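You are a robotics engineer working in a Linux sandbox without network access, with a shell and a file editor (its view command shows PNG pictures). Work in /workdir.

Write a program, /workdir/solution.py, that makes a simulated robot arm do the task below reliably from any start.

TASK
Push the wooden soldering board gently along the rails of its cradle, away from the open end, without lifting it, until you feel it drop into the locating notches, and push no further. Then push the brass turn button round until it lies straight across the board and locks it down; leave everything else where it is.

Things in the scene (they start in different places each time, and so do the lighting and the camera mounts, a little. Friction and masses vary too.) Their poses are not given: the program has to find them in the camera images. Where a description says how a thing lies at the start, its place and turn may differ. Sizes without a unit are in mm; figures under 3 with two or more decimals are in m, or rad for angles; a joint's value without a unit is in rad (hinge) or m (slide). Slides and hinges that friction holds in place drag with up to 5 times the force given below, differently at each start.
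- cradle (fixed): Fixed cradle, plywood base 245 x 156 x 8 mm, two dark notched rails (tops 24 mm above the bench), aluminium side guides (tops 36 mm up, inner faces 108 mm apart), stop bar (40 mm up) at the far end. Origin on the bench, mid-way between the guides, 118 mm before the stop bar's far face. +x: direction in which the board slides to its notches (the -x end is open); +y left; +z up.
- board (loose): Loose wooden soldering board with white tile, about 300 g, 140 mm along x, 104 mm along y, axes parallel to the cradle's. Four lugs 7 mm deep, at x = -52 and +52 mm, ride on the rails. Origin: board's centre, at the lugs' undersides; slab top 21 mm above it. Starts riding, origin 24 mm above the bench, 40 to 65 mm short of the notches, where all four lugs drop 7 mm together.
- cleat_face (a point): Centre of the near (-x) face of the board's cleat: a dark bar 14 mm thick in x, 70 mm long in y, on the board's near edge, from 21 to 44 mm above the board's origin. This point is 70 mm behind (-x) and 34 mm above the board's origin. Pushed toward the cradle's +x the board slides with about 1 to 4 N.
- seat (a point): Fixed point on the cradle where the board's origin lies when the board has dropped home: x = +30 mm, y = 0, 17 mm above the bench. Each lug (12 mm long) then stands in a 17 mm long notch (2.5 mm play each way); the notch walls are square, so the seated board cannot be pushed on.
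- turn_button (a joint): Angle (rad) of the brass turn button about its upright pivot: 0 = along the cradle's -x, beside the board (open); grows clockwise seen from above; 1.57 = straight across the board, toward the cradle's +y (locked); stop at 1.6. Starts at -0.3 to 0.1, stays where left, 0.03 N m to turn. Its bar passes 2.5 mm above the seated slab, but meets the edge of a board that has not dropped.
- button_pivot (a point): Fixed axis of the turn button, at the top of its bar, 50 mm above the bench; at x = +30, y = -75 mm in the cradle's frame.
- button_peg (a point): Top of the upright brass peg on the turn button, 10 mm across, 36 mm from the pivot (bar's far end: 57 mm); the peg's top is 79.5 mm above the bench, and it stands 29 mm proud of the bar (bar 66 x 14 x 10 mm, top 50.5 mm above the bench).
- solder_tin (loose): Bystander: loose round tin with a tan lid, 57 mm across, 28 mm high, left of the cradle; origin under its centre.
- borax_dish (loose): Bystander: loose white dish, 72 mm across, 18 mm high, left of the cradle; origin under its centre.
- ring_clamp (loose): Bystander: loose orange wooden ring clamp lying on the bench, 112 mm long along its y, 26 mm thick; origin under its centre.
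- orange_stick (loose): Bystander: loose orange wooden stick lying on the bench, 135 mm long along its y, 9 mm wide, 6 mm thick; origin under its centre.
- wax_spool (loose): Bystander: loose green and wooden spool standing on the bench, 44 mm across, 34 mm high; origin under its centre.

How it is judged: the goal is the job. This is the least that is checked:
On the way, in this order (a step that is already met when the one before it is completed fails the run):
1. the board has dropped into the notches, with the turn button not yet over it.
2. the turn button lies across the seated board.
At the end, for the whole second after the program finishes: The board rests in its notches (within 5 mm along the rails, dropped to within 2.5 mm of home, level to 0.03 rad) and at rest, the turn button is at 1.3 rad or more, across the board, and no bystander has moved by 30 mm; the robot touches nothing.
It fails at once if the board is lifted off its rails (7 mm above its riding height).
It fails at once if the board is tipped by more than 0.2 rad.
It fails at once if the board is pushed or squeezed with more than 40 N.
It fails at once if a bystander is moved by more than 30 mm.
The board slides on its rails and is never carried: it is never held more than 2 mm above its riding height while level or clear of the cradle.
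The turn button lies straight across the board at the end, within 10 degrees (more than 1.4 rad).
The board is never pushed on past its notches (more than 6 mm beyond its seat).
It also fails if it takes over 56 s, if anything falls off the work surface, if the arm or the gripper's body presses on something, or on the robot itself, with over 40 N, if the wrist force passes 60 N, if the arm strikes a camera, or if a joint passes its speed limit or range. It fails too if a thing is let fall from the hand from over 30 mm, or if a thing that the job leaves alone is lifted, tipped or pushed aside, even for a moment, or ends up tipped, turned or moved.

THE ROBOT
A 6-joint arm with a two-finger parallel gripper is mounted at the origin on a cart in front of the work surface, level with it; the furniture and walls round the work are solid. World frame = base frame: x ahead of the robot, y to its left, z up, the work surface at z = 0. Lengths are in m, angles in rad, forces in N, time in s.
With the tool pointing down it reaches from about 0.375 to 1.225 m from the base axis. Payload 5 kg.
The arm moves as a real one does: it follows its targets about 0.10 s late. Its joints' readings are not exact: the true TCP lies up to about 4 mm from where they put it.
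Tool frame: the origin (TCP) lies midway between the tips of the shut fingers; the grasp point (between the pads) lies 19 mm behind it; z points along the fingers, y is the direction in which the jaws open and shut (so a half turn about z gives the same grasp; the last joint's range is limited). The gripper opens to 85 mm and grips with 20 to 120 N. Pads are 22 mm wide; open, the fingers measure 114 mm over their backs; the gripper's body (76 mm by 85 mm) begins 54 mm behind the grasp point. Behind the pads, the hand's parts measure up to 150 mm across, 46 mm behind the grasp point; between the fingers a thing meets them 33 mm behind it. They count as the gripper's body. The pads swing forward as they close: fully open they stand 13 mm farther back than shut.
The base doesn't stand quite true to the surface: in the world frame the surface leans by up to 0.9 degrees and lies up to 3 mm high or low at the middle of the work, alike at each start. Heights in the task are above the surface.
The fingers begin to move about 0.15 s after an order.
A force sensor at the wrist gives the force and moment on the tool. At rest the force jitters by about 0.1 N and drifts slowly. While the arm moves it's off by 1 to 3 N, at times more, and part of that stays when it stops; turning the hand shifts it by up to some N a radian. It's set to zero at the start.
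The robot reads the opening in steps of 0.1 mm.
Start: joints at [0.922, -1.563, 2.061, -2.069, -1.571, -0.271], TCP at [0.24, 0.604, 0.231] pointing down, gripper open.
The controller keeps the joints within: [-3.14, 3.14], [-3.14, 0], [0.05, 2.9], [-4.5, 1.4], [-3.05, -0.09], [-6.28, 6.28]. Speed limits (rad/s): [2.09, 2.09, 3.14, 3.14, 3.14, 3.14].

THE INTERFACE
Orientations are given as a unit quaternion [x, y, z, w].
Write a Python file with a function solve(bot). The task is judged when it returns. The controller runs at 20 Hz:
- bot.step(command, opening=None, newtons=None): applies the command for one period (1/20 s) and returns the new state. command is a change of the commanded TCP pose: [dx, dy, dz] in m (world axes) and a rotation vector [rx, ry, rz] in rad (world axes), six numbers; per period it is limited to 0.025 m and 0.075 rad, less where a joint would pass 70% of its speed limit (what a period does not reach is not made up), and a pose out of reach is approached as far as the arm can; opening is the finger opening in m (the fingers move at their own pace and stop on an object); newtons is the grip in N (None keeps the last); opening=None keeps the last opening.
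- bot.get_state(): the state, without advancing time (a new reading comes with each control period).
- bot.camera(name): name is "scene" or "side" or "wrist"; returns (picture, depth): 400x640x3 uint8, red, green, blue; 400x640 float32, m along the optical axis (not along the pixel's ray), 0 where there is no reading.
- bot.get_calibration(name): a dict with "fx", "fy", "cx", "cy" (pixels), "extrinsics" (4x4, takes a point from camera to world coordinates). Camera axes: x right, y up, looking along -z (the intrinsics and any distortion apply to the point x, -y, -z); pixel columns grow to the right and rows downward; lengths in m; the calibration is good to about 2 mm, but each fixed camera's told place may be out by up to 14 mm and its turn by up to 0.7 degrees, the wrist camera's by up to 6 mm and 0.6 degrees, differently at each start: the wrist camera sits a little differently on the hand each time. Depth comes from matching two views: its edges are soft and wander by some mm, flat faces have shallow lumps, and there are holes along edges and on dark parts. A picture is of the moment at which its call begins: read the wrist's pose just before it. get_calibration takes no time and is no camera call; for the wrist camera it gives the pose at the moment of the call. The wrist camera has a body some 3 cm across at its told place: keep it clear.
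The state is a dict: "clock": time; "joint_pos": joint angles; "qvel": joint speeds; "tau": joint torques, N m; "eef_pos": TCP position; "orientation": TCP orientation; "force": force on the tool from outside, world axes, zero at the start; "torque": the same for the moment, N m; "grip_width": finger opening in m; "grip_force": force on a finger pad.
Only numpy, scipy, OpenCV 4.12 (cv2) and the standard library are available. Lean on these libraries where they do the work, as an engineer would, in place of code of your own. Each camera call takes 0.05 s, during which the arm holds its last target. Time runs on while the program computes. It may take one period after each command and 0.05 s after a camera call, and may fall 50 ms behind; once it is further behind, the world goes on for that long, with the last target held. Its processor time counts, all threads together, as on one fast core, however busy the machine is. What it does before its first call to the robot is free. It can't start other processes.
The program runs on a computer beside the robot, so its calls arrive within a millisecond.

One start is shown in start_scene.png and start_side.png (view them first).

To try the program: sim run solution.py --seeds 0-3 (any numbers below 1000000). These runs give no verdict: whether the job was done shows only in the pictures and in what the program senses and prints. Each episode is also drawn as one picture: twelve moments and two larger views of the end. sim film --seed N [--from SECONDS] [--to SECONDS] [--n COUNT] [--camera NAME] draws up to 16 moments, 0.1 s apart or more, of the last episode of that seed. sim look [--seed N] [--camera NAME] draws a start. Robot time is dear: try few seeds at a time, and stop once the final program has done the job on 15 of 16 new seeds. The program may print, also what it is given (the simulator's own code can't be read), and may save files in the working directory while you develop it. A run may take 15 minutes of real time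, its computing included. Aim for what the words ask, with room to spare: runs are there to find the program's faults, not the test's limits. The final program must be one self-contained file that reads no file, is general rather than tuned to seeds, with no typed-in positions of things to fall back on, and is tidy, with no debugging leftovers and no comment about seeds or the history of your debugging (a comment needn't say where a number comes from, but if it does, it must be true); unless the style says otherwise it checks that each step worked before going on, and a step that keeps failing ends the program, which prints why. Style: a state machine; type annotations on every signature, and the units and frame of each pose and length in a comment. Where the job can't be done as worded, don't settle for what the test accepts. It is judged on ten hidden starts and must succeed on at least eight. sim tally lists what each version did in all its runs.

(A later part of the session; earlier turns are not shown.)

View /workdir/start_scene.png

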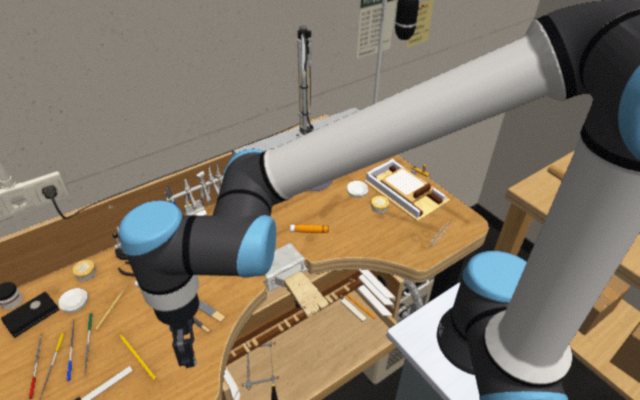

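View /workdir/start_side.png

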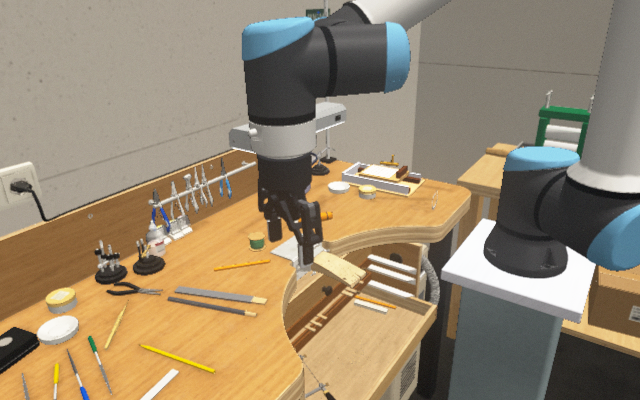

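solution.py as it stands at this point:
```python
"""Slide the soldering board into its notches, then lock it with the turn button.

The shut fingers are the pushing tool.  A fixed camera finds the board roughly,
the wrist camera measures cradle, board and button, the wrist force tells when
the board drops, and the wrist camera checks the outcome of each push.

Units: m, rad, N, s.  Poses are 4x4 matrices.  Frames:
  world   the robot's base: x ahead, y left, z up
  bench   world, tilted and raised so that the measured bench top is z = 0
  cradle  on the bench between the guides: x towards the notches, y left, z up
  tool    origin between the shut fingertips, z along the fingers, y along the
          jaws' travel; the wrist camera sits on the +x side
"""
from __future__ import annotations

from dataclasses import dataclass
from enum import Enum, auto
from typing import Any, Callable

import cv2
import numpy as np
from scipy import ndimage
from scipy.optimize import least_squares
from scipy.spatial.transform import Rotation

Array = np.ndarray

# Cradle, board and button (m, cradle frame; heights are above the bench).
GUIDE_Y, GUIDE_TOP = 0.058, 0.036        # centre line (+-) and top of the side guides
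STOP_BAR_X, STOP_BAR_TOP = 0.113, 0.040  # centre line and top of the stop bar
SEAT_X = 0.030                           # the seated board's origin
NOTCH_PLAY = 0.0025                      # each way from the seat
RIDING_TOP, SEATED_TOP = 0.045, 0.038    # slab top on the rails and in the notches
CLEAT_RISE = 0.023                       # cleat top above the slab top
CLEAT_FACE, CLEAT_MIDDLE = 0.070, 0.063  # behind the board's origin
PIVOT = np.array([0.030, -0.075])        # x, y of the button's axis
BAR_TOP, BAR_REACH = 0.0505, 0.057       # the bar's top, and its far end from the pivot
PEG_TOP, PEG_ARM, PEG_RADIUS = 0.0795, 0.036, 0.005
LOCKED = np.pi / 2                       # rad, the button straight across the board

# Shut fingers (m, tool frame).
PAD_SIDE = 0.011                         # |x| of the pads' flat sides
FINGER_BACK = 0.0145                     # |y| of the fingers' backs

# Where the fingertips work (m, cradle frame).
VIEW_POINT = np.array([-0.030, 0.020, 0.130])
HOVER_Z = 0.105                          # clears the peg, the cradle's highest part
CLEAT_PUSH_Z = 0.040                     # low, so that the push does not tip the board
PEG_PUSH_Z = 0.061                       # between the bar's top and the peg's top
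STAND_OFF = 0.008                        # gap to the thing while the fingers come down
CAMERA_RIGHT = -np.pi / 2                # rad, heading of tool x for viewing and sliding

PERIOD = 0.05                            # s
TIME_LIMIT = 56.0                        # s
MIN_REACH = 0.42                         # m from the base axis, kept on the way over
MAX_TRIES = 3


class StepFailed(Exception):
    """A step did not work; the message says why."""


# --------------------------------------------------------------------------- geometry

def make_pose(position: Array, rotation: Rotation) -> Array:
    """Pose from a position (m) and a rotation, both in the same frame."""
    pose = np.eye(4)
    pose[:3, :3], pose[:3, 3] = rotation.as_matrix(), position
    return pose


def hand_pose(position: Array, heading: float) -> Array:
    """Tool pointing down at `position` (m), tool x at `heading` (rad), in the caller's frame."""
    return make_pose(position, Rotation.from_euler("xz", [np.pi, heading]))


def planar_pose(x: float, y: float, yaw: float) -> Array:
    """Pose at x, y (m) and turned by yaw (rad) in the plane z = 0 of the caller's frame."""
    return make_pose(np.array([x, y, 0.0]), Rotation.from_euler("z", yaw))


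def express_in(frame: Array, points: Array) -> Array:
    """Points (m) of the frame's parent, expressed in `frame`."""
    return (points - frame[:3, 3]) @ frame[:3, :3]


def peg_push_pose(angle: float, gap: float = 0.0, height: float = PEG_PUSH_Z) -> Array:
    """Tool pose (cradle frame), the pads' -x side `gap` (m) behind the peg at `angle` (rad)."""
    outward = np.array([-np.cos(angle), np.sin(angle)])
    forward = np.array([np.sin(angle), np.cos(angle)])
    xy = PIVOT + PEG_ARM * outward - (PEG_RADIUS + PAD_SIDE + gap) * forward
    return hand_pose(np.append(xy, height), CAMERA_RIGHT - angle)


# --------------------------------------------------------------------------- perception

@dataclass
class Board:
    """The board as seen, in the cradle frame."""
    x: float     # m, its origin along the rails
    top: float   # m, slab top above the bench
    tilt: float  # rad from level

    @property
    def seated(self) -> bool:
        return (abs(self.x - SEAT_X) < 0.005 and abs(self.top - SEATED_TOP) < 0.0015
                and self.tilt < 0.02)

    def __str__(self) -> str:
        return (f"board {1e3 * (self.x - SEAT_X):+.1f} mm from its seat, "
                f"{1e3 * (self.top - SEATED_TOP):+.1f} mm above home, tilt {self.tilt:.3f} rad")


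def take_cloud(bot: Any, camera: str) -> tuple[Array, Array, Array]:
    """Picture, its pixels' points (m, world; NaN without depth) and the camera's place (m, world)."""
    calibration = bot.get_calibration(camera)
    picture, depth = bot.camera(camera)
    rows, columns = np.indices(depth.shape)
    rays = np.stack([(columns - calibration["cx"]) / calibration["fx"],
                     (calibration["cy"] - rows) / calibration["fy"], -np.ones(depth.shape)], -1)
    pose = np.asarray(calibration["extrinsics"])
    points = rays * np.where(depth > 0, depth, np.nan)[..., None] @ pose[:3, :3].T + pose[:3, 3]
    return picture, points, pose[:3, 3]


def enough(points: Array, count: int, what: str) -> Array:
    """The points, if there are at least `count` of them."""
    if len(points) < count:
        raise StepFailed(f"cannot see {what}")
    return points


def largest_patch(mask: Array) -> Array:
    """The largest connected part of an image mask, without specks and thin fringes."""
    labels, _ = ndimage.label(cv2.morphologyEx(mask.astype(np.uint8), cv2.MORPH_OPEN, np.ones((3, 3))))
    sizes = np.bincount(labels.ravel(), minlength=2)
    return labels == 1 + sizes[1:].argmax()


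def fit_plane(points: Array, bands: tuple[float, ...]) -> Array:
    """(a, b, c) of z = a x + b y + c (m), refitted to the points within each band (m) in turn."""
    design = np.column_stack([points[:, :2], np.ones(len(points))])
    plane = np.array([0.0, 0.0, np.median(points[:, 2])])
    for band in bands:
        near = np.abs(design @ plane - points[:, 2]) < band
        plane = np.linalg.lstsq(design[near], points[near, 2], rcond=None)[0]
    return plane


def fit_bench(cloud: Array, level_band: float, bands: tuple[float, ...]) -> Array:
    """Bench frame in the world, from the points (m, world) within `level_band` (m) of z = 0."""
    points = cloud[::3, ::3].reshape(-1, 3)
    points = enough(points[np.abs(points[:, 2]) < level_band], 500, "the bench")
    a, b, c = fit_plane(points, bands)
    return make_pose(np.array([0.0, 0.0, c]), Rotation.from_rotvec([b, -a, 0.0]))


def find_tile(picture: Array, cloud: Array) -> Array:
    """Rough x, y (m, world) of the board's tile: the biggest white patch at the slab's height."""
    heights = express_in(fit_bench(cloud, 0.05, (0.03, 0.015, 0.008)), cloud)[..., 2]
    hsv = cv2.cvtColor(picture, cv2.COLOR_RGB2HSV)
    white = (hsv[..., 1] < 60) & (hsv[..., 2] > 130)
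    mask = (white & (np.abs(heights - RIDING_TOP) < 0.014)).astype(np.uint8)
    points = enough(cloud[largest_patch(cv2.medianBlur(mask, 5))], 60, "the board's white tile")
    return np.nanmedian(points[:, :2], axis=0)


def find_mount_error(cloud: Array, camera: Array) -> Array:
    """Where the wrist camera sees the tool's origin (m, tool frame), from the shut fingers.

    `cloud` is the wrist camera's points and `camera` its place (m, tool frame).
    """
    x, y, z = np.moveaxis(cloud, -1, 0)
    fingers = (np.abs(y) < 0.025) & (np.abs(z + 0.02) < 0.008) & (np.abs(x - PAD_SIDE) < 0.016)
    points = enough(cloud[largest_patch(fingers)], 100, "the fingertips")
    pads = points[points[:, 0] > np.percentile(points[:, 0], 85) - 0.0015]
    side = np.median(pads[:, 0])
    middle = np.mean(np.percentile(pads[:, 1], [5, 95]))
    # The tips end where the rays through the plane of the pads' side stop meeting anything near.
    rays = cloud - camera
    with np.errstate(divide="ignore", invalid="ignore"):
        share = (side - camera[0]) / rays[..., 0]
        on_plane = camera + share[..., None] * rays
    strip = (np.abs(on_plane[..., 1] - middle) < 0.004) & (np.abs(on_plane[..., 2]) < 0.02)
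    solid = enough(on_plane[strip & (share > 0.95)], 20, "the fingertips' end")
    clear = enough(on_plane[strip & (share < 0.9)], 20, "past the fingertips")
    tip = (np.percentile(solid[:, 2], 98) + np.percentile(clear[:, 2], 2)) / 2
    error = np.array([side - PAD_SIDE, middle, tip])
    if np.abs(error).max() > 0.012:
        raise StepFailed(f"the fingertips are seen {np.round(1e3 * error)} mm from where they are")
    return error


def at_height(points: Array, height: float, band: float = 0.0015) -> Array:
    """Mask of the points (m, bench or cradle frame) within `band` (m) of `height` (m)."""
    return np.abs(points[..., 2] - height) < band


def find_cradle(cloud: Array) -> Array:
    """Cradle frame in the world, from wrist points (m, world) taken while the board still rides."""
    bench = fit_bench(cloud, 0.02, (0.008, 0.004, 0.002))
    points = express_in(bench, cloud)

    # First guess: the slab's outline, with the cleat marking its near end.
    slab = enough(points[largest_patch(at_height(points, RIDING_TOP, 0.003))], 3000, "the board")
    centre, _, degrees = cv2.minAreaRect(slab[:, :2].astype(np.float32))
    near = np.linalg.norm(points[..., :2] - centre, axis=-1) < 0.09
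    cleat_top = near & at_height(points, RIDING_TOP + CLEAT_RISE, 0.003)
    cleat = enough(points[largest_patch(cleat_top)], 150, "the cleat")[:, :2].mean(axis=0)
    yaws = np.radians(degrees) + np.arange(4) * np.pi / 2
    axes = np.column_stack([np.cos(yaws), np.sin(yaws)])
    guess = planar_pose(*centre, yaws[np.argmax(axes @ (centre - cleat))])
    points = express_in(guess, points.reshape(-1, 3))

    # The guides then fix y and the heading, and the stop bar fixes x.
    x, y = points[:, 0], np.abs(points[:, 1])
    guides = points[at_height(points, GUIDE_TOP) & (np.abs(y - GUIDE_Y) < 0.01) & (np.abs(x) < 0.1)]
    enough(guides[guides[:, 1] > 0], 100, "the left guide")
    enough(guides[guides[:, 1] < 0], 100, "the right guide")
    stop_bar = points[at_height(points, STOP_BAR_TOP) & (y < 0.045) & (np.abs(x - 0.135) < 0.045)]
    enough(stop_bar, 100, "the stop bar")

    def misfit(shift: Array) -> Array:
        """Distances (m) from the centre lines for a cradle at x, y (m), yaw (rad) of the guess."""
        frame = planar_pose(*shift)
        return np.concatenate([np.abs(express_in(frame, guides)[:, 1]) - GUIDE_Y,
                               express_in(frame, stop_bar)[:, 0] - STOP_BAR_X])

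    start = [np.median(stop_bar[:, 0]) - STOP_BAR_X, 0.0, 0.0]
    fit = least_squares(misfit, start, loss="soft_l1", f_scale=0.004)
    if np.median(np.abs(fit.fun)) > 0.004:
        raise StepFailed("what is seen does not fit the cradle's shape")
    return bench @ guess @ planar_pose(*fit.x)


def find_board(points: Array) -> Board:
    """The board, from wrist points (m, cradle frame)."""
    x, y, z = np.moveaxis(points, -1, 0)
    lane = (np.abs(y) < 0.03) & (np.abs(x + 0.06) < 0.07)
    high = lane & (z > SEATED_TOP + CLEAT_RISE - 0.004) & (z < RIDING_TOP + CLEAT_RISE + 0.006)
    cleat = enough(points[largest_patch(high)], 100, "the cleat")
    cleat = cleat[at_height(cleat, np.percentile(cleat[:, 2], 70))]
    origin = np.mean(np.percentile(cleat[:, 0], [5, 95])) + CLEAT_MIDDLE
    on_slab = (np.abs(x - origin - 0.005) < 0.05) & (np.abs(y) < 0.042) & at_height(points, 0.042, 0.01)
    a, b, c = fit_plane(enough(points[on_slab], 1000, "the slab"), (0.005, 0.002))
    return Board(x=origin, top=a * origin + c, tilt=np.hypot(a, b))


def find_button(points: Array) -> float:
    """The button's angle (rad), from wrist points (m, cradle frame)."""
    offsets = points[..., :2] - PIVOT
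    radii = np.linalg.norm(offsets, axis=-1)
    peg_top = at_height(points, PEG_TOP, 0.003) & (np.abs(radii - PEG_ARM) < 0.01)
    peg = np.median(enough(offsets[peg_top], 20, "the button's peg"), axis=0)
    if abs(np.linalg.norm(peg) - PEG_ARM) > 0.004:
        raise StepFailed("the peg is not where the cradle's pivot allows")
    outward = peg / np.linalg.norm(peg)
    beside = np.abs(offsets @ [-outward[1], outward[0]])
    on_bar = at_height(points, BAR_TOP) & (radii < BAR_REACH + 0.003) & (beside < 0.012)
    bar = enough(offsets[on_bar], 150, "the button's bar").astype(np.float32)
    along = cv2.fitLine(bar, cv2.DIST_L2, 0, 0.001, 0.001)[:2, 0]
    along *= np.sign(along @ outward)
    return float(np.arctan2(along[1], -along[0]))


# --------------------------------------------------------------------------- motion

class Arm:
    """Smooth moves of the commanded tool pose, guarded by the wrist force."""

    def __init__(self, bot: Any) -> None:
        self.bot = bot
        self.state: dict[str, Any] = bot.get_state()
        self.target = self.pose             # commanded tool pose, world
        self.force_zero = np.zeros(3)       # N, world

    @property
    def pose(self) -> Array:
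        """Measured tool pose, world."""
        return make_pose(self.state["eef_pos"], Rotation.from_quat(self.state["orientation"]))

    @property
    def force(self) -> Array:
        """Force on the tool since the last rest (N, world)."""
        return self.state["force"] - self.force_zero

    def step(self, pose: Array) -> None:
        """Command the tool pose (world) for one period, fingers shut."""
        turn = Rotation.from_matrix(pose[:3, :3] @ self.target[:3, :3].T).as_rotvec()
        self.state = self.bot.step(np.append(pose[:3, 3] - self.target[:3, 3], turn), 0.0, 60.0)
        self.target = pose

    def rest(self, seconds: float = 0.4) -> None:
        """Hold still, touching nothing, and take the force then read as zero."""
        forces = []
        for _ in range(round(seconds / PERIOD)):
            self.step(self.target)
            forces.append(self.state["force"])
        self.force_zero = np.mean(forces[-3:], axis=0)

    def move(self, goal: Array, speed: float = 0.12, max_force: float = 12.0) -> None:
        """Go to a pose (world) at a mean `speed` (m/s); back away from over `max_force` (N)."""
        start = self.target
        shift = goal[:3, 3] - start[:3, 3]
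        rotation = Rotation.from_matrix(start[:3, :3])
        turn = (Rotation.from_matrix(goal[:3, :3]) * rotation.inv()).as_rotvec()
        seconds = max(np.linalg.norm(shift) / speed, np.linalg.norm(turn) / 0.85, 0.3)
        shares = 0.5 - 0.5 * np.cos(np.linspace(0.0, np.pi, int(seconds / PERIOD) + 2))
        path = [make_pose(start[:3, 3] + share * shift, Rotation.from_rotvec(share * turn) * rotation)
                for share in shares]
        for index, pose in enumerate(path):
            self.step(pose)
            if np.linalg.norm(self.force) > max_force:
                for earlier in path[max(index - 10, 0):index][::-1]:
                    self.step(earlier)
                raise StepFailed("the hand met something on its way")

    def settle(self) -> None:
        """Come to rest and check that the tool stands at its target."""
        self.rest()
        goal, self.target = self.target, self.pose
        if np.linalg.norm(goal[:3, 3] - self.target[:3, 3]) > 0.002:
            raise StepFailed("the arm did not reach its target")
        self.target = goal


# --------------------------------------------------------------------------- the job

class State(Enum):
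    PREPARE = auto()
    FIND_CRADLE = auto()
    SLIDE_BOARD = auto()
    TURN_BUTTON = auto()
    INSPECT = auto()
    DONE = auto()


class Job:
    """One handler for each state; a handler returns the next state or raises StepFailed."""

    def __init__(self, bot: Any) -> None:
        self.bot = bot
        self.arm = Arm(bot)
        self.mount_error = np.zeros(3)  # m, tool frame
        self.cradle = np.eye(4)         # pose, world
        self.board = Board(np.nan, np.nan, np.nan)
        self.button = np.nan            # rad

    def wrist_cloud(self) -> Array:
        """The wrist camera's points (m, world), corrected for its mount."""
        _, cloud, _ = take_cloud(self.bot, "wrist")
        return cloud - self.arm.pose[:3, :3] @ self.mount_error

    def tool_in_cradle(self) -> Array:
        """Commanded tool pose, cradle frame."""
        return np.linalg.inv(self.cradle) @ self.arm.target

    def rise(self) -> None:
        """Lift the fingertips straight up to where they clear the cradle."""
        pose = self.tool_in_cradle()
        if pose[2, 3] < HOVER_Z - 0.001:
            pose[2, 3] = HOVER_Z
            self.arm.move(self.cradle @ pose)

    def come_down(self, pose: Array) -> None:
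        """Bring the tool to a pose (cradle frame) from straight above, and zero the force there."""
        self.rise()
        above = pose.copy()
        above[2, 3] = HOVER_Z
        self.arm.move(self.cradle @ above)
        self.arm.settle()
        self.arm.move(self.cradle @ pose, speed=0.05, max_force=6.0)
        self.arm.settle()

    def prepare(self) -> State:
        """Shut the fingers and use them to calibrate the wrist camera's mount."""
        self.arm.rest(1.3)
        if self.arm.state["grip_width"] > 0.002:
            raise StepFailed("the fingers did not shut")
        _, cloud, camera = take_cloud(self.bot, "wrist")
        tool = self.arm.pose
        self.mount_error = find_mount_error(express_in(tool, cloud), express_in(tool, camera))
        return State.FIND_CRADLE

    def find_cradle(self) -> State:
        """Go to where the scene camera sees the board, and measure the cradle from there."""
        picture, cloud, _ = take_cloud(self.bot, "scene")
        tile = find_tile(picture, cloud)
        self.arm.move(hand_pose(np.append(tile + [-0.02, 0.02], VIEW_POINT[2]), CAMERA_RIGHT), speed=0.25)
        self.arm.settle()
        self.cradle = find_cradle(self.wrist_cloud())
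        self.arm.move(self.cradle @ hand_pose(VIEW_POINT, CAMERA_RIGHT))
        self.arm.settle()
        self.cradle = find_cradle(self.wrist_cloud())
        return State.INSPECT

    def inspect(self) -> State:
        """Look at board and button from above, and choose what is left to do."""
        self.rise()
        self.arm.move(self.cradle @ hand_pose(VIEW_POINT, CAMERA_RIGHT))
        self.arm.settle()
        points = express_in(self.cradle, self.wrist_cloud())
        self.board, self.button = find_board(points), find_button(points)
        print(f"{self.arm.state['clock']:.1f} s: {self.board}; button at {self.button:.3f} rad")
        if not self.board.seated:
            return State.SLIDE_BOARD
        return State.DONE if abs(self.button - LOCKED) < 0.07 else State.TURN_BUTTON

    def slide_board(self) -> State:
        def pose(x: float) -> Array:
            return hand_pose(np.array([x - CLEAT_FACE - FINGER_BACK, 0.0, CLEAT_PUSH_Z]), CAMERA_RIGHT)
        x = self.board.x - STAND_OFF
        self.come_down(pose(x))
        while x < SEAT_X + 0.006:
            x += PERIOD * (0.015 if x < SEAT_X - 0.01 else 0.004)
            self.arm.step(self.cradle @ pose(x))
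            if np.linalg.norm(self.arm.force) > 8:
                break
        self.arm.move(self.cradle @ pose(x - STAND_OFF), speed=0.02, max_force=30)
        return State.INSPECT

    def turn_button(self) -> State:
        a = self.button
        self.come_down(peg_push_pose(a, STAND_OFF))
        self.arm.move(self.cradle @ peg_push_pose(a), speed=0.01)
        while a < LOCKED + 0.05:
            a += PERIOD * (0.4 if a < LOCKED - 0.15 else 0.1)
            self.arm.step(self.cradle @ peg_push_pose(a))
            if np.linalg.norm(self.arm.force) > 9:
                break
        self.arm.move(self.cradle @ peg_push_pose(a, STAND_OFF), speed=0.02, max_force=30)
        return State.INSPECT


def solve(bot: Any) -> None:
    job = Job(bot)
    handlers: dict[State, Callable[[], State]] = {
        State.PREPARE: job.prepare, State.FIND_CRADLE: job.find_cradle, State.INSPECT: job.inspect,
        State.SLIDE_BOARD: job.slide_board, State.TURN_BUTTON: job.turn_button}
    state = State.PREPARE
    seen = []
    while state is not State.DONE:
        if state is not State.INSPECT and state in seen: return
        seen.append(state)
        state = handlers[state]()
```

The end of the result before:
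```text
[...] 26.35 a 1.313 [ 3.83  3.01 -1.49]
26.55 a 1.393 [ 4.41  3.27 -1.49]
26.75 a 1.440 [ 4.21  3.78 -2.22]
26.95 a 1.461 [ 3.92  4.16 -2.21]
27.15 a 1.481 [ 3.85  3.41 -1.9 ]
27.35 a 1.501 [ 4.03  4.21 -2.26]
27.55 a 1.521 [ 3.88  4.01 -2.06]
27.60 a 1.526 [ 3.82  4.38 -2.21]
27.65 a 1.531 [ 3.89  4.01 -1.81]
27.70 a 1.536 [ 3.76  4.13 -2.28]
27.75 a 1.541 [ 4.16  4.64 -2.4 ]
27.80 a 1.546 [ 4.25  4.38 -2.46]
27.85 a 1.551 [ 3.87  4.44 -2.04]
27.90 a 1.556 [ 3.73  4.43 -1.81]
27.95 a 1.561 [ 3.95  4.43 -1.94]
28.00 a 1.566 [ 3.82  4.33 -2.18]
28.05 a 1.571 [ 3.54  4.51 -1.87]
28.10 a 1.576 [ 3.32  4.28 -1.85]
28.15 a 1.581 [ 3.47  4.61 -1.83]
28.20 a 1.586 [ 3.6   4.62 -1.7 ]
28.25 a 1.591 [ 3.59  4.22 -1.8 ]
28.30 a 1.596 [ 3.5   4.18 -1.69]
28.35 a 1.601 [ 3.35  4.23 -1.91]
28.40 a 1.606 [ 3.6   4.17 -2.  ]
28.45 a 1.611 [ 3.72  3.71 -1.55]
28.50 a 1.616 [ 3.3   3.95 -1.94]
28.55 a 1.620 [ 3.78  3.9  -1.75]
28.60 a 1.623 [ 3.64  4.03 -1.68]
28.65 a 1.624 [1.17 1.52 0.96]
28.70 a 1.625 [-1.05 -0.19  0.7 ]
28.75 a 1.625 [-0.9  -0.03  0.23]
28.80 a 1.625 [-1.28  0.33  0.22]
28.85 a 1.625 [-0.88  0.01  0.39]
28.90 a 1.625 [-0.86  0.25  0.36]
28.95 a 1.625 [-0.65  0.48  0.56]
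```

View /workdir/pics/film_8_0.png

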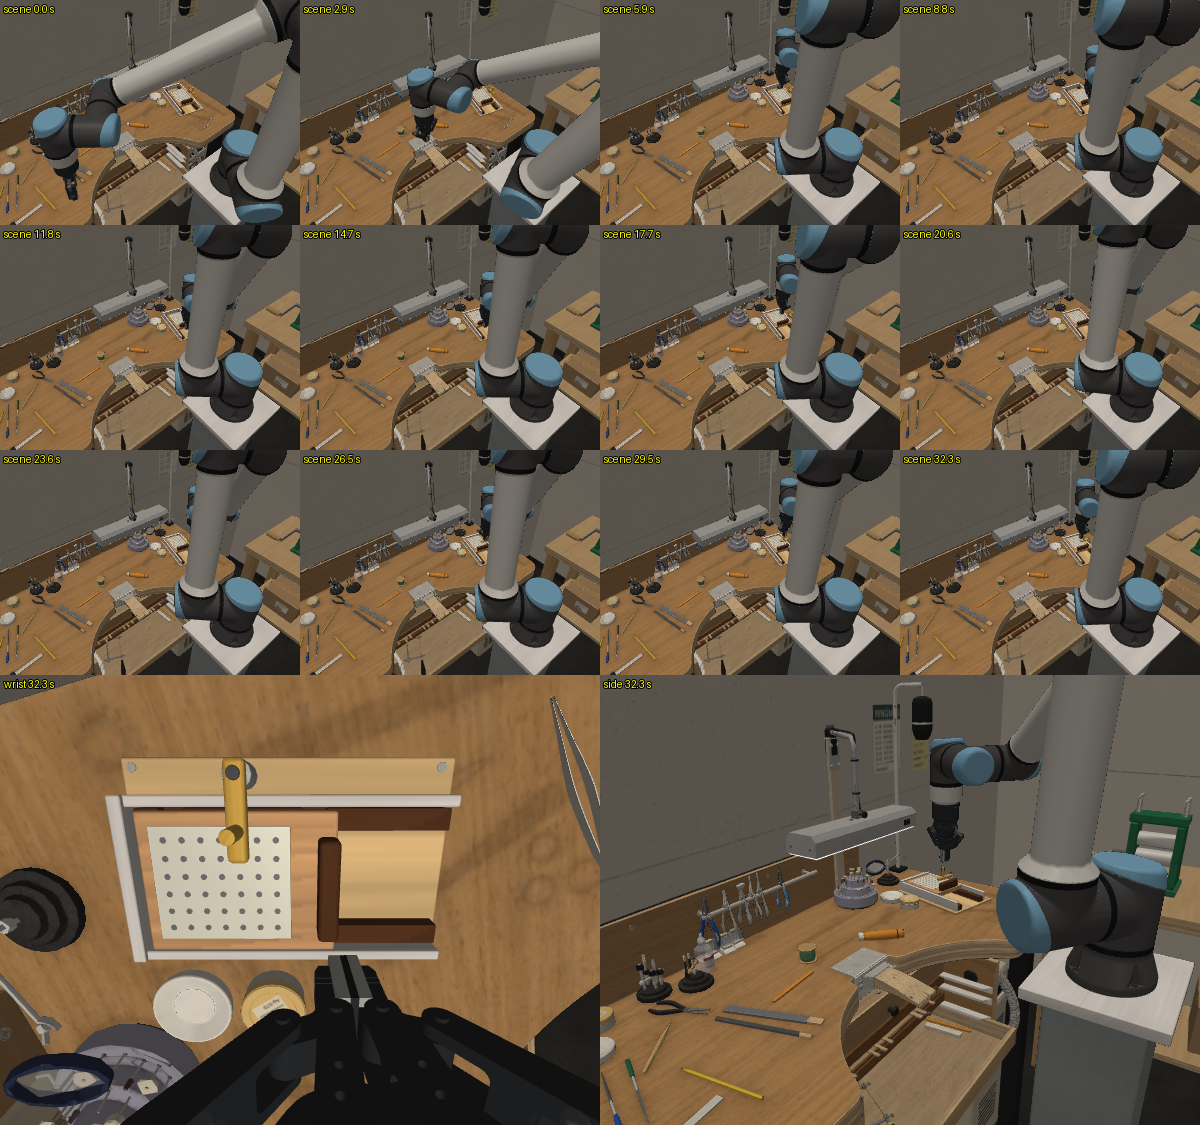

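```bash
cd /workdir; python3 - <<'E'
s=open('solution.py').read()
a=s.index('def find_tile');b=s.index('def find_mount_error')
s=s[:a]+'''def find_tile(picture: Array, cloud: Array) -> Array:
    """Rough x, y (m, world) of the board's tile: the fullest white square at the slab's height."""
    heights = express_in(fit_bench(cloud, 0.05, (0.03, 0.015, 0.008)), cloud)[..., 2]
    hsv = cv2.cvtColor(picture, cv2.COLOR_RGB2HSV)
    white = (hsv[..., 1] < 70) & (hsv[..., 2] > 110)
    xy = cloud[white & (np.abs(heights - RIDING_TOP) < 0.014)][:, :2]
    cell = 0.008  # m
    edges = np.arange(-REACH, REACH, cell)
    occupied = np.histogram2d(*xy.T, bins=[edges, edges])[0] > 0
    fullness = ndimage.uniform_filter(occupied.astype(float), round(TILE_SIZE / cell))
    if fullness.max() < 0.5:
        raise StepFailed("cannot see the board's white tile")
    return edges[list(np.unravel_index(fullness.argmax(), fullness.shape))] + cell / 2


'''+s[b:]
s=s.replace('''PIVOT = np''','''TILE_SIZE = 0.088                        # about, each way
PIVOT = np''',1)
s=s.replace("FINGER_BACK = 0.0145                     # |y| of the fingers' backs\n","""FINGER_BACK = 0.0135                     # |y| of the fingers' backs
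SENSOR_LEVER = 0.24                      # from the force sensor to the fingertips
""")
s=s.replace('''PERIOD = 0.05 ''','''# Pushing.
SLIDE_SPEED, FEEL_SPEED = 0.015, 0.003   # m/s, along the rails and near the notches
DROP_ZONE = 0.0035                       # m before the notches' edge from which a drop counts
BOARD_BLOCKED, BUTTON_BLOCKED = 6.0, 8.0  # N, more than friction explains
TURN_SPEED, FINISH_SPEED = 0.4, 0.1      # rad/s, along the arc and at its end
PEG_LAG = 0.045                          # rad by which the pushed peg trails the hand
LOCK_TOLERANCE = 0.06                    # rad

PERIOD = 0.05 ''')
s=s.replace("MIN_REACH = 0.42                         # m from the base axis, kept on the way over\n","REACH = 1.225                            # m from the base axis\n")
s=s.replace('''def peg_push_pose(''','''def cleat_push_pose(board_x: float) -> Array:
    """Tool pose (cradle frame), a finger's back on the cleat of a board with origin at `board_x` (m)."""
    return hand_pose(np.array([board_x - CLEAT_FACE - FINGER_BACK, 0.0, CLEAT_PUSH_Z]), CAMERA_RIGHT)


def peg_push_pose(''')
s=s.replace("def peg_push_pose(angle: float, gap: float = 0.0, height: float = PEG_PUSH_Z)","def peg_push_pose(angle: float, gap: float = 0.0)").replace("np.append(xy, height)","np.append(xy, PEG_PUSH_Z)")
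s=s[:s.index('# --------------------------------------------------------------------------- motion')]+'''# --------------------------------------------------------------------------- motion

class Arm:
    """Smooth moves of the commanded tool pose, guarded by the wrist force."""

    def __init__(self, bot: Any) -> None:
        self.bot = bot
        self.state: dict[str, Any] = bot.get_state()
        self.target = self.pose         # commanded tool pose, world
        self.force_zero = np.zeros(3)   # N, world
        self.moment_zero = np.zeros(3)  # N m, world

    @property
    def pose(self) -> Array:
        """Measured tool pose, world."""
        return make_pose(self.state["eef_pos"], Rotation.from_quat(self.state["orientation"]))

    @property
    def load(self) -> float:
        """Size of the force on the tool (N), counted from the last rest."""
        return float(np.linalg.norm(self.state["force"] - self.force_zero))

    def resistance(self, direction: Array) -> float:
        """Force (N) that opposes the fingertips along a level `direction` (world).

        It is read from the moment, which is far quieter than the force reading.
        """
        moment = self.state["torque"] - self.moment_zero
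        return float(moment @ np.cross([0.0, 0.0, 1.0], direction)) / SENSOR_LEVER

    def step(self, pose: Array) -> None:
        """Command the tool pose (world) for one period, fingers shut."""
        turn = Rotation.from_matrix(pose[:3, :3] @ self.target[:3, :3].T).as_rotvec()
        self.state = self.bot.step(np.append(pose[:3, 3] - self.target[:3, 3], turn), 0.0, 60.0)
        self.target = pose

    def rest(self, seconds: float = 0.35) -> None:
        """Hold still, touching nothing, and take the force and moment then read as zero."""
        states = []
        for _ in range(round(seconds / PERIOD)):
            self.step(self.target)
            states.append(self.state)
        self.force_zero = np.mean([state["force"] for state in states[-3:]], axis=0)
        self.moment_zero = np.mean([state["torque"] for state in states[-3:]], axis=0)

    def move(self, goal: Array, speed: float = 0.12, max_load: float = 12.0) -> None:
        """Go to a pose (world) at a mean `speed` (m/s); back away from over `max_load` (N)."""
        start = self.target
        shift = goal[:3, 3] - start[:3, 3]
        rotation = Rotation.from_matrix(start[:3, :3])
        turn = (Rotation.from_matrix(goal[:3, :3]) * rotation.inv()).as_rotvec()
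        seconds = max(np.linalg.norm(shift) / speed, np.linalg.norm(turn) / 0.85, 0.3)
        shares = 0.5 - 0.5 * np.cos(np.linspace(0.0, np.pi, int(seconds / PERIOD) + 2))
        path = [make_pose(start[:3, 3] + share * shift, Rotation.from_rotvec(share * turn) * rotation)
                for share in shares]
        for index in range(1, len(path)):
            self.step(path[index])
            if self.load > max_load:
                for earlier in reversed(path[max(index - 10, 0):index]):
                    self.step(earlier)
                self.rest()
                raise StepFailed("the hand met something on its way")

    def arrive(self, goal: Array, speed: float = 0.12, max_load: float = 12.0) -> None:
        """Move to a pose (world) as `move` does, come to rest and check that the tool is there."""
        for _ in range(2):
            self.move(goal, speed, max_load)
            self.rest()
            if np.linalg.norm(goal[:3, 3] - self.pose[:3, 3]) < 0.0015:
                return
            self.target = self.pose
        raise StepFailed("the arm cannot reach its target")


# --------------------------------------------------------------------------- the job

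class State(Enum):
    CALIBRATE = auto()
    FIND_BOARD = auto()
    MEASURE_CRADLE = auto()
    INSPECT = auto()
    SLIDE_BOARD = auto()
    TURN_BUTTON = auto()
    DONE = auto()


PUSHES = (State.SLIDE_BOARD, State.TURN_BUTTON)
PUSH_SECONDS = 13.0  # s allowed for a push and the inspection after it


class Job:
    """One handler for each state; a handler returns the next state or raises StepFailed."""

    def __init__(self, bot: Any) -> None:
        self.bot = bot
        self.arm = Arm(bot)
        self.mount_error = np.zeros(3)  # m, tool frame
        self.tile = np.full(2, np.nan)  # m, world x and y
        self.cradle = np.eye(4)         # pose, world
        self.board = Board(np.nan, np.nan, np.nan)
        self.button = np.nan            # rad

    def say(self, message: str) -> None:
        print(f"{self.arm.state['clock']:5.1f} s  {message}")

    def wrist_cloud(self) -> Array:
        """The wrist camera's points (m, world), corrected for its mount."""
        _, cloud, _ = take_cloud(self.bot, "wrist")
        return cloud - self.arm.pose[:3, :3] @ self.mount_error

    def rise(self) -> None:
        """Lift the fingertips straight up to where they clear the cradle."""
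        pose = np.linalg.inv(self.cradle) @ self.arm.target  # cradle frame
        if pose[2, 3] < HOVER_Z - 0.001:
            pose[2, 3] = HOVER_Z
            self.arm.move(self.cradle @ pose)

    def come_down(self, pose: Array) -> None:
        """Bring the tool to rest at a pose (cradle frame) from straight above."""
        above = pose.copy()
        above[2, 3] = HOVER_Z
        self.arm.arrive(self.cradle @ above)
        self.arm.arrive(self.cradle @ pose, speed=0.05, max_load=6.0)

    def let_go(self, pose: Array) -> None:
        """Back off from the pushed thing to a pose (cradle frame)."""
        self.arm.move(self.cradle @ pose, speed=0.025, max_load=30.0)

    def calibrate(self) -> State:
        """Shut the fingers and use them to calibrate the wrist camera's mount."""
        self.arm.rest(1.3)
        if self.arm.state["grip_width"] > 0.002:
            raise StepFailed("the fingers did not shut")
        _, cloud, camera = take_cloud(self.bot, "wrist")
        tool = self.arm.pose
        self.mount_error = find_mount_error(express_in(tool, cloud), express_in(tool, camera))
        return State.FIND_BOARD

    def find_board(self) -> State:
        """Find the board roughly, with the scene camera or else the side camera."""
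        try:
            self.tile = find_tile(*take_cloud(self.bot, "scene")[:2])
        except StepFailed:
            self.tile = find_tile(*take_cloud(self.bot, "side")[:2])
        return State.MEASURE_CRADLE

    def measure_cradle(self) -> State:
        """Measure the cradle from above the tile, then again from the view that this gives."""
        over_tile = np.append(self.tile + VIEW_FROM_TILE, VIEW_POINT[2])  # world
        self.arm.arrive(hand_pose(over_tile, CAMERA_RIGHT), speed=0.25)
        first = find_cradle(self.wrist_cloud())
        self.arm.arrive(first @ hand_pose(VIEW_POINT, CAMERA_RIGHT))
        self.cradle = find_cradle(self.wrist_cloud())
        return State.INSPECT

    def inspect(self) -> State:
        """Look at board and button from above, and choose what is left to do."""
        self.rise()
        self.arm.arrive(self.cradle @ hand_pose(VIEW_POINT, CAMERA_RIGHT))
        points = express_in(self.cradle, self.wrist_cloud())
        self.board, self.button = find_board(points), find_button(points)
        self.say(f"{self.board}; button at {self.button:.3f} rad")
        if self.board.seated:
            return State.DONE if self.button > LOCKED - LOCK_TOLERANCE else State.TURN_BUTTON
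        if self.board.x > SEAT_X + 0.005:
            raise StepFailed("the board lies beyond its notches")
        return State.SLIDE_BOARD

    def slide_board(self) -> State:
        """Push the cleat until the board is felt to drop: it falls away and stops resisting."""
        x = self.board.x - STAND_OFF  # m, cradle frame: origin of a board that the finger touches
        self.come_down(cleat_push_pose(x))
        zone = SEAT_X - NOTCH_PLAY - DROP_ZONE
        recent = deque([0.0], maxlen=10)  # N
        outcome = "felt no drop at the notches"
        while x < SEAT_X + NOTCH_PLAY + 0.002:
            x += PERIOD * np.interp(x, [zone - 0.006, zone], [SLIDE_SPEED, FEEL_SPEED])
            self.arm.step(self.cradle @ cleat_push_pose(x))
            resistance, sliding = self.arm.resistance(self.cradle[:3, 0]), np.median(recent)
            recent.append(resistance)
            if x > zone and sliding > 0.3 and resistance < 0.4 * sliding:
                outcome = f"felt the board drop, after sliding at {sliding:.1f} N"
                break
            if resistance > BOARD_BLOCKED or self.arm.load > 2 * BOARD_BLOCKED:
                outcome = f"felt the board stop, at {resistance:.1f} N"
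                break
        self.say(outcome)
        self.let_go(cleat_push_pose(x - STAND_OFF))
        return State.INSPECT

    def turn_button(self) -> State:
        """Push the peg round its arc, turning the hand with it, until straight or stopped."""
        angle, end = self.button, LOCKED + PEG_LAG  # rad
        self.come_down(peg_push_pose(angle, STAND_OFF))
        self.arm.move(self.cradle @ peg_push_pose(angle), speed=0.012)
        while angle < end:
            angle += PERIOD * np.interp(angle, [end - 0.25, end - 0.1], [TURN_SPEED, FINISH_SPEED])
            self.arm.step(self.cradle @ peg_push_pose(angle))
            resistance = self.arm.resistance(-self.arm.target[:3, 0])
            if resistance > BUTTON_BLOCKED or self.arm.load > 2 * BUTTON_BLOCKED:
                self.say(f"felt the button stop, at {resistance:.1f} N")
                break
        self.let_go(peg_push_pose(angle, STAND_OFF))
        return State.INSPECT

    def run(self) -> None:
        """Step through the states; every push is followed by an inspection that checks it."""
        handlers: dict[State, Callable[[], State]] = {
            State.CALIBRATE: self.calibrate, State.FIND_BOARD: self.find_board,
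            State.MEASURE_CRADLE: self.measure_cradle, State.INSPECT: self.inspect,
            State.SLIDE_BOARD: self.slide_board, State.TURN_BUTTON: self.turn_button}
        tries: Counter[State] = Counter()  # pushes made, and failures of the other states
        state, reason = State.CALIBRATE, ""
        while state is not State.DONE:
            if tries[state] >= MAX_TRIES:
                self.say(f"giving up: {state.name} failed {MAX_TRIES} times: {reason}")
                return
            if state in PUSHES and self.arm.state["clock"] > TIME_LIMIT - PUSH_SECONDS:
                self.say(f"giving up: no time left for {state.name}")
                return
            try:
                following = handlers[state]()
                if state in PUSHES:
                    tries[state] += 1
                    reason = "the push did not bring it home"
            except StepFailed as failure:
                tries[state] += 1
                reason = str(failure)
                self.say(f"{state.name}: {reason}")
                following = State.INSPECT if state in PUSHES else state
            state = following
        self.say("done: the board is seated and locked")


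def solve(bot: Any) -> None:
    Job(bot).run()
'''
s=s.replace("from dataclasses","from collections import Counter, deque\nfrom dataclasses")
s=s.replace("HOVER_Z = 0.105 ","VIEW_FROM_TILE = np.array([-0.020, 0.020])  # world x and y, before the cradle's turn is known\nHOVER_Z = 0.105 ")
s=s.replace("def find_board(self)","def locate_board(self)").replace("self.find_board","self.locate_board").replace("FIND_BOARD","LOCATE_BOARD")
open('solution.py','w').write(s)
w=open('wrap.txt').read()
w=w.replace("    try: _solve","    W().camera('side')\n    try: _solve").replace("jobs[0].arm.force_zero.copy()","np.r_[jobs[0].arm.force_zero,jobs[0].arm.moment_zero]")
open('wrap.txt','w').write(w)
E
python3 t1.py | head -8
cat > t3.py <<'E'
exec(open('t1.py').read().split('for f in')[0])
for f in glob.glob('log/*.pkl'):
    L=pickle.load(open(f,'rb'));n,c,im,dep,s=L['cams'][-1]
    _,P,_=take_cloud(B((c,im,dep)),n);Rm=Rotation.from_quat(s['orientation']).as_matrix()
    Q=express_in(L['cradle'],P-Rm@L['mount']).reshape(-1,3)*1e3;x,y,z=Q.T
    for b in(.7,1.5,3): print(b,np.percentile(x[(abs(z-61.4)<b)&(abs(y)<28)&(abs(x+30)<20)],[1,5,25,50,75,95,99])+63)
    print(np.percentile(x[(abs(z-38.4)<1.5)&(abs(y)<28)&(abs(x-80)<25)],[99.5])-70,np.median(Q[(abs(z-53)<1.5)&(abs(x-30)<10)&(abs(y+75)<10)],0))
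E
python3 t3.py; mv log/* old/; cat solution.py wrap.txt > dev.py; sim run dev.py --seeds 2-5
```

```text
scene [ 499. -189.]
side [ 531. -197.]
scene [ 491. -133.]
side [ 475. -157.]
scene [ 531. -197.]
side [ 547. -173.]
scene [ 491. -221.]
side [ 491. -205.]
0.7 [28.15 28.74 30.84 33.84 36.37 38.81 39.45]
1.5 [27.72 28.53 30.91 33.85 36.7  38.98 39.56]
3 [27.55 28.25 30.74 33.84 36.84 39.28 39.67]
[32.04] [ 30.48 -74.34  53.  ]
0.7 [28.2  28.85 31.13 33.94 36.77 38.85 39.49]
1.5 [27.92 28.6  31.02 33.89 36.77 39.1  39.57]
3 [27.69 28.46 31.02 34.05 37.17 39.48 40.09]
[31.9] [ 31.15 -74.55  53.09]
seed 2: ran (37.8 s)
  peaks (forces smoothed over 0.04 s; joint_speed as a share of its limit): {'wrist_N': 7.49, 'joint_speed': 0.47}
  printed:
      6.5 s  board -48.2 mm from its seat, +7.5 mm above home, tilt 0.003 rad; button at -0.189 rad
     14.6 s  felt the board drop, after sliding at 0.7 N
     16.2 s  board -1.4 mm from its seat, +4.3 mm above home, tilt 0.074 rad; button at -0.191 rad
     22.8 s  felt no drop at the notches
     24.4 s  board +3.7 mm from its seat, +0.5 mm above home, tilt 0.003 rad; button at -0.189 rad
     36.5 s  board +3.7 mm from its seat, +0.5 mm above home, tilt 0.003 rad; button at 1.530 rad
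     36.5 s  done: the board is seated and locked
    key 313522 cradle [ 509.  -216.1    1.4] -0.223 mount [-3.7  1.2 -4.7]
seed 3: ran (30.05 s)
  peaks (forces smoothed over 0.04 s; joint_speed as a share of its limit): {'wrist_N': 4.45, 'joint_speed': 0.49}
  printed:
      6.7 s  board -61.1 mm from its seat, +7.7 mm above home, tilt 0.003 rad; button at -0.007 rad
     15.5 s  felt the board drop, after sliding at 0.9 N
     17.1 s  board -1.3 mm from its seat, +0.6 mm above home, tilt 0.002 rad; button at -0.003 rad
     28.7 s  board -1.3 mm from its seat, +0.7 mm above home, tilt 0.003 rad; button at 1.552 rad
     28.7 s  done: the board is seated and locked
    key 301331 cradle [ 5.048e+02 -2.323e+02 -2.000e-01] -0.024 mount [ 1.2  0.5 -8.8]
seed 4: ran (38.45 s)
  peaks (forces smoothed over 0.04 s; joint_speed as a share of its limit): {'wrist_N': 9.49, 'joint_speed': 0.45}
  printed:
      6.5 s  board -60.9 mm from its seat, +7.7 mm above home, tilt 0.003 rad; button at -0.216 rad
     15.3 s  felt the board drop, after sliding at 1.0 N
     17.0 s  board -1.8 mm from its seat, +4.4 mm above home, tilt 0.073 rad; button at -0.209 rad
     23.4 s  felt the board stop, at 6.0 N
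     25.0 s  board +3.4 mm from its seat, +0.6 mm above home, tilt 0.003 rad; button at -0.200 rad
     37.1 s  board +3.4 mm from its seat, +0.7 mm above home, tilt 0.003 rad; button at 1.576 rad
     37.1 s  done: the board is seated and locked
    key 296090 cradle [ 558.5 -186.2   -1. ] 0.072 mount [ 1.5  0.3 -1.4]
seed 5: ran (37.85 s)
  peaks (forces smoothed over 0.04 s; joint_speed as a share of its limit): {'wrist_N': 8.17, 'joint_speed': 0.47}
  printed:
      6.5 s  board -54.3 mm from its seat, +7.4 mm above home, tilt 0.003 rad; button at -0.012 rad
     15.2 s  felt the board drop, after sliding at 1.3 N
     16.8 s  board -0.9 mm from its seat, +4.1 mm above home, tilt 0.074 rad; button at -0.011 rad
     23.3 s  felt no drop at the notches
     24.9 s  board +4.3 mm from its seat, +0.4 mm above home, tilt 0.002 rad; button at -0.012 rad
     36.5 s  board +4.5 mm from its seat, +0.4 mm above home, tilt 0.002 rad; button at 1.525 rad
     36.5 s  done: the board is seated and locked
    key 297477 cradle [ 4.982e+02 -1.907e+02  3.000e-01] -0.179 mount [ 5.2  1.9 -4.3]
seed 2 drawn, picture: /workdir/pics/film_12_2.png
seed 3 drawn, picture: /workdir/pics/film_12_3.png
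seed 4 drawn, picture: /workdir/pics/film_12_4.png
seed 5 drawn, picture: /workdir/pics/film_12_5.png
4 run
```

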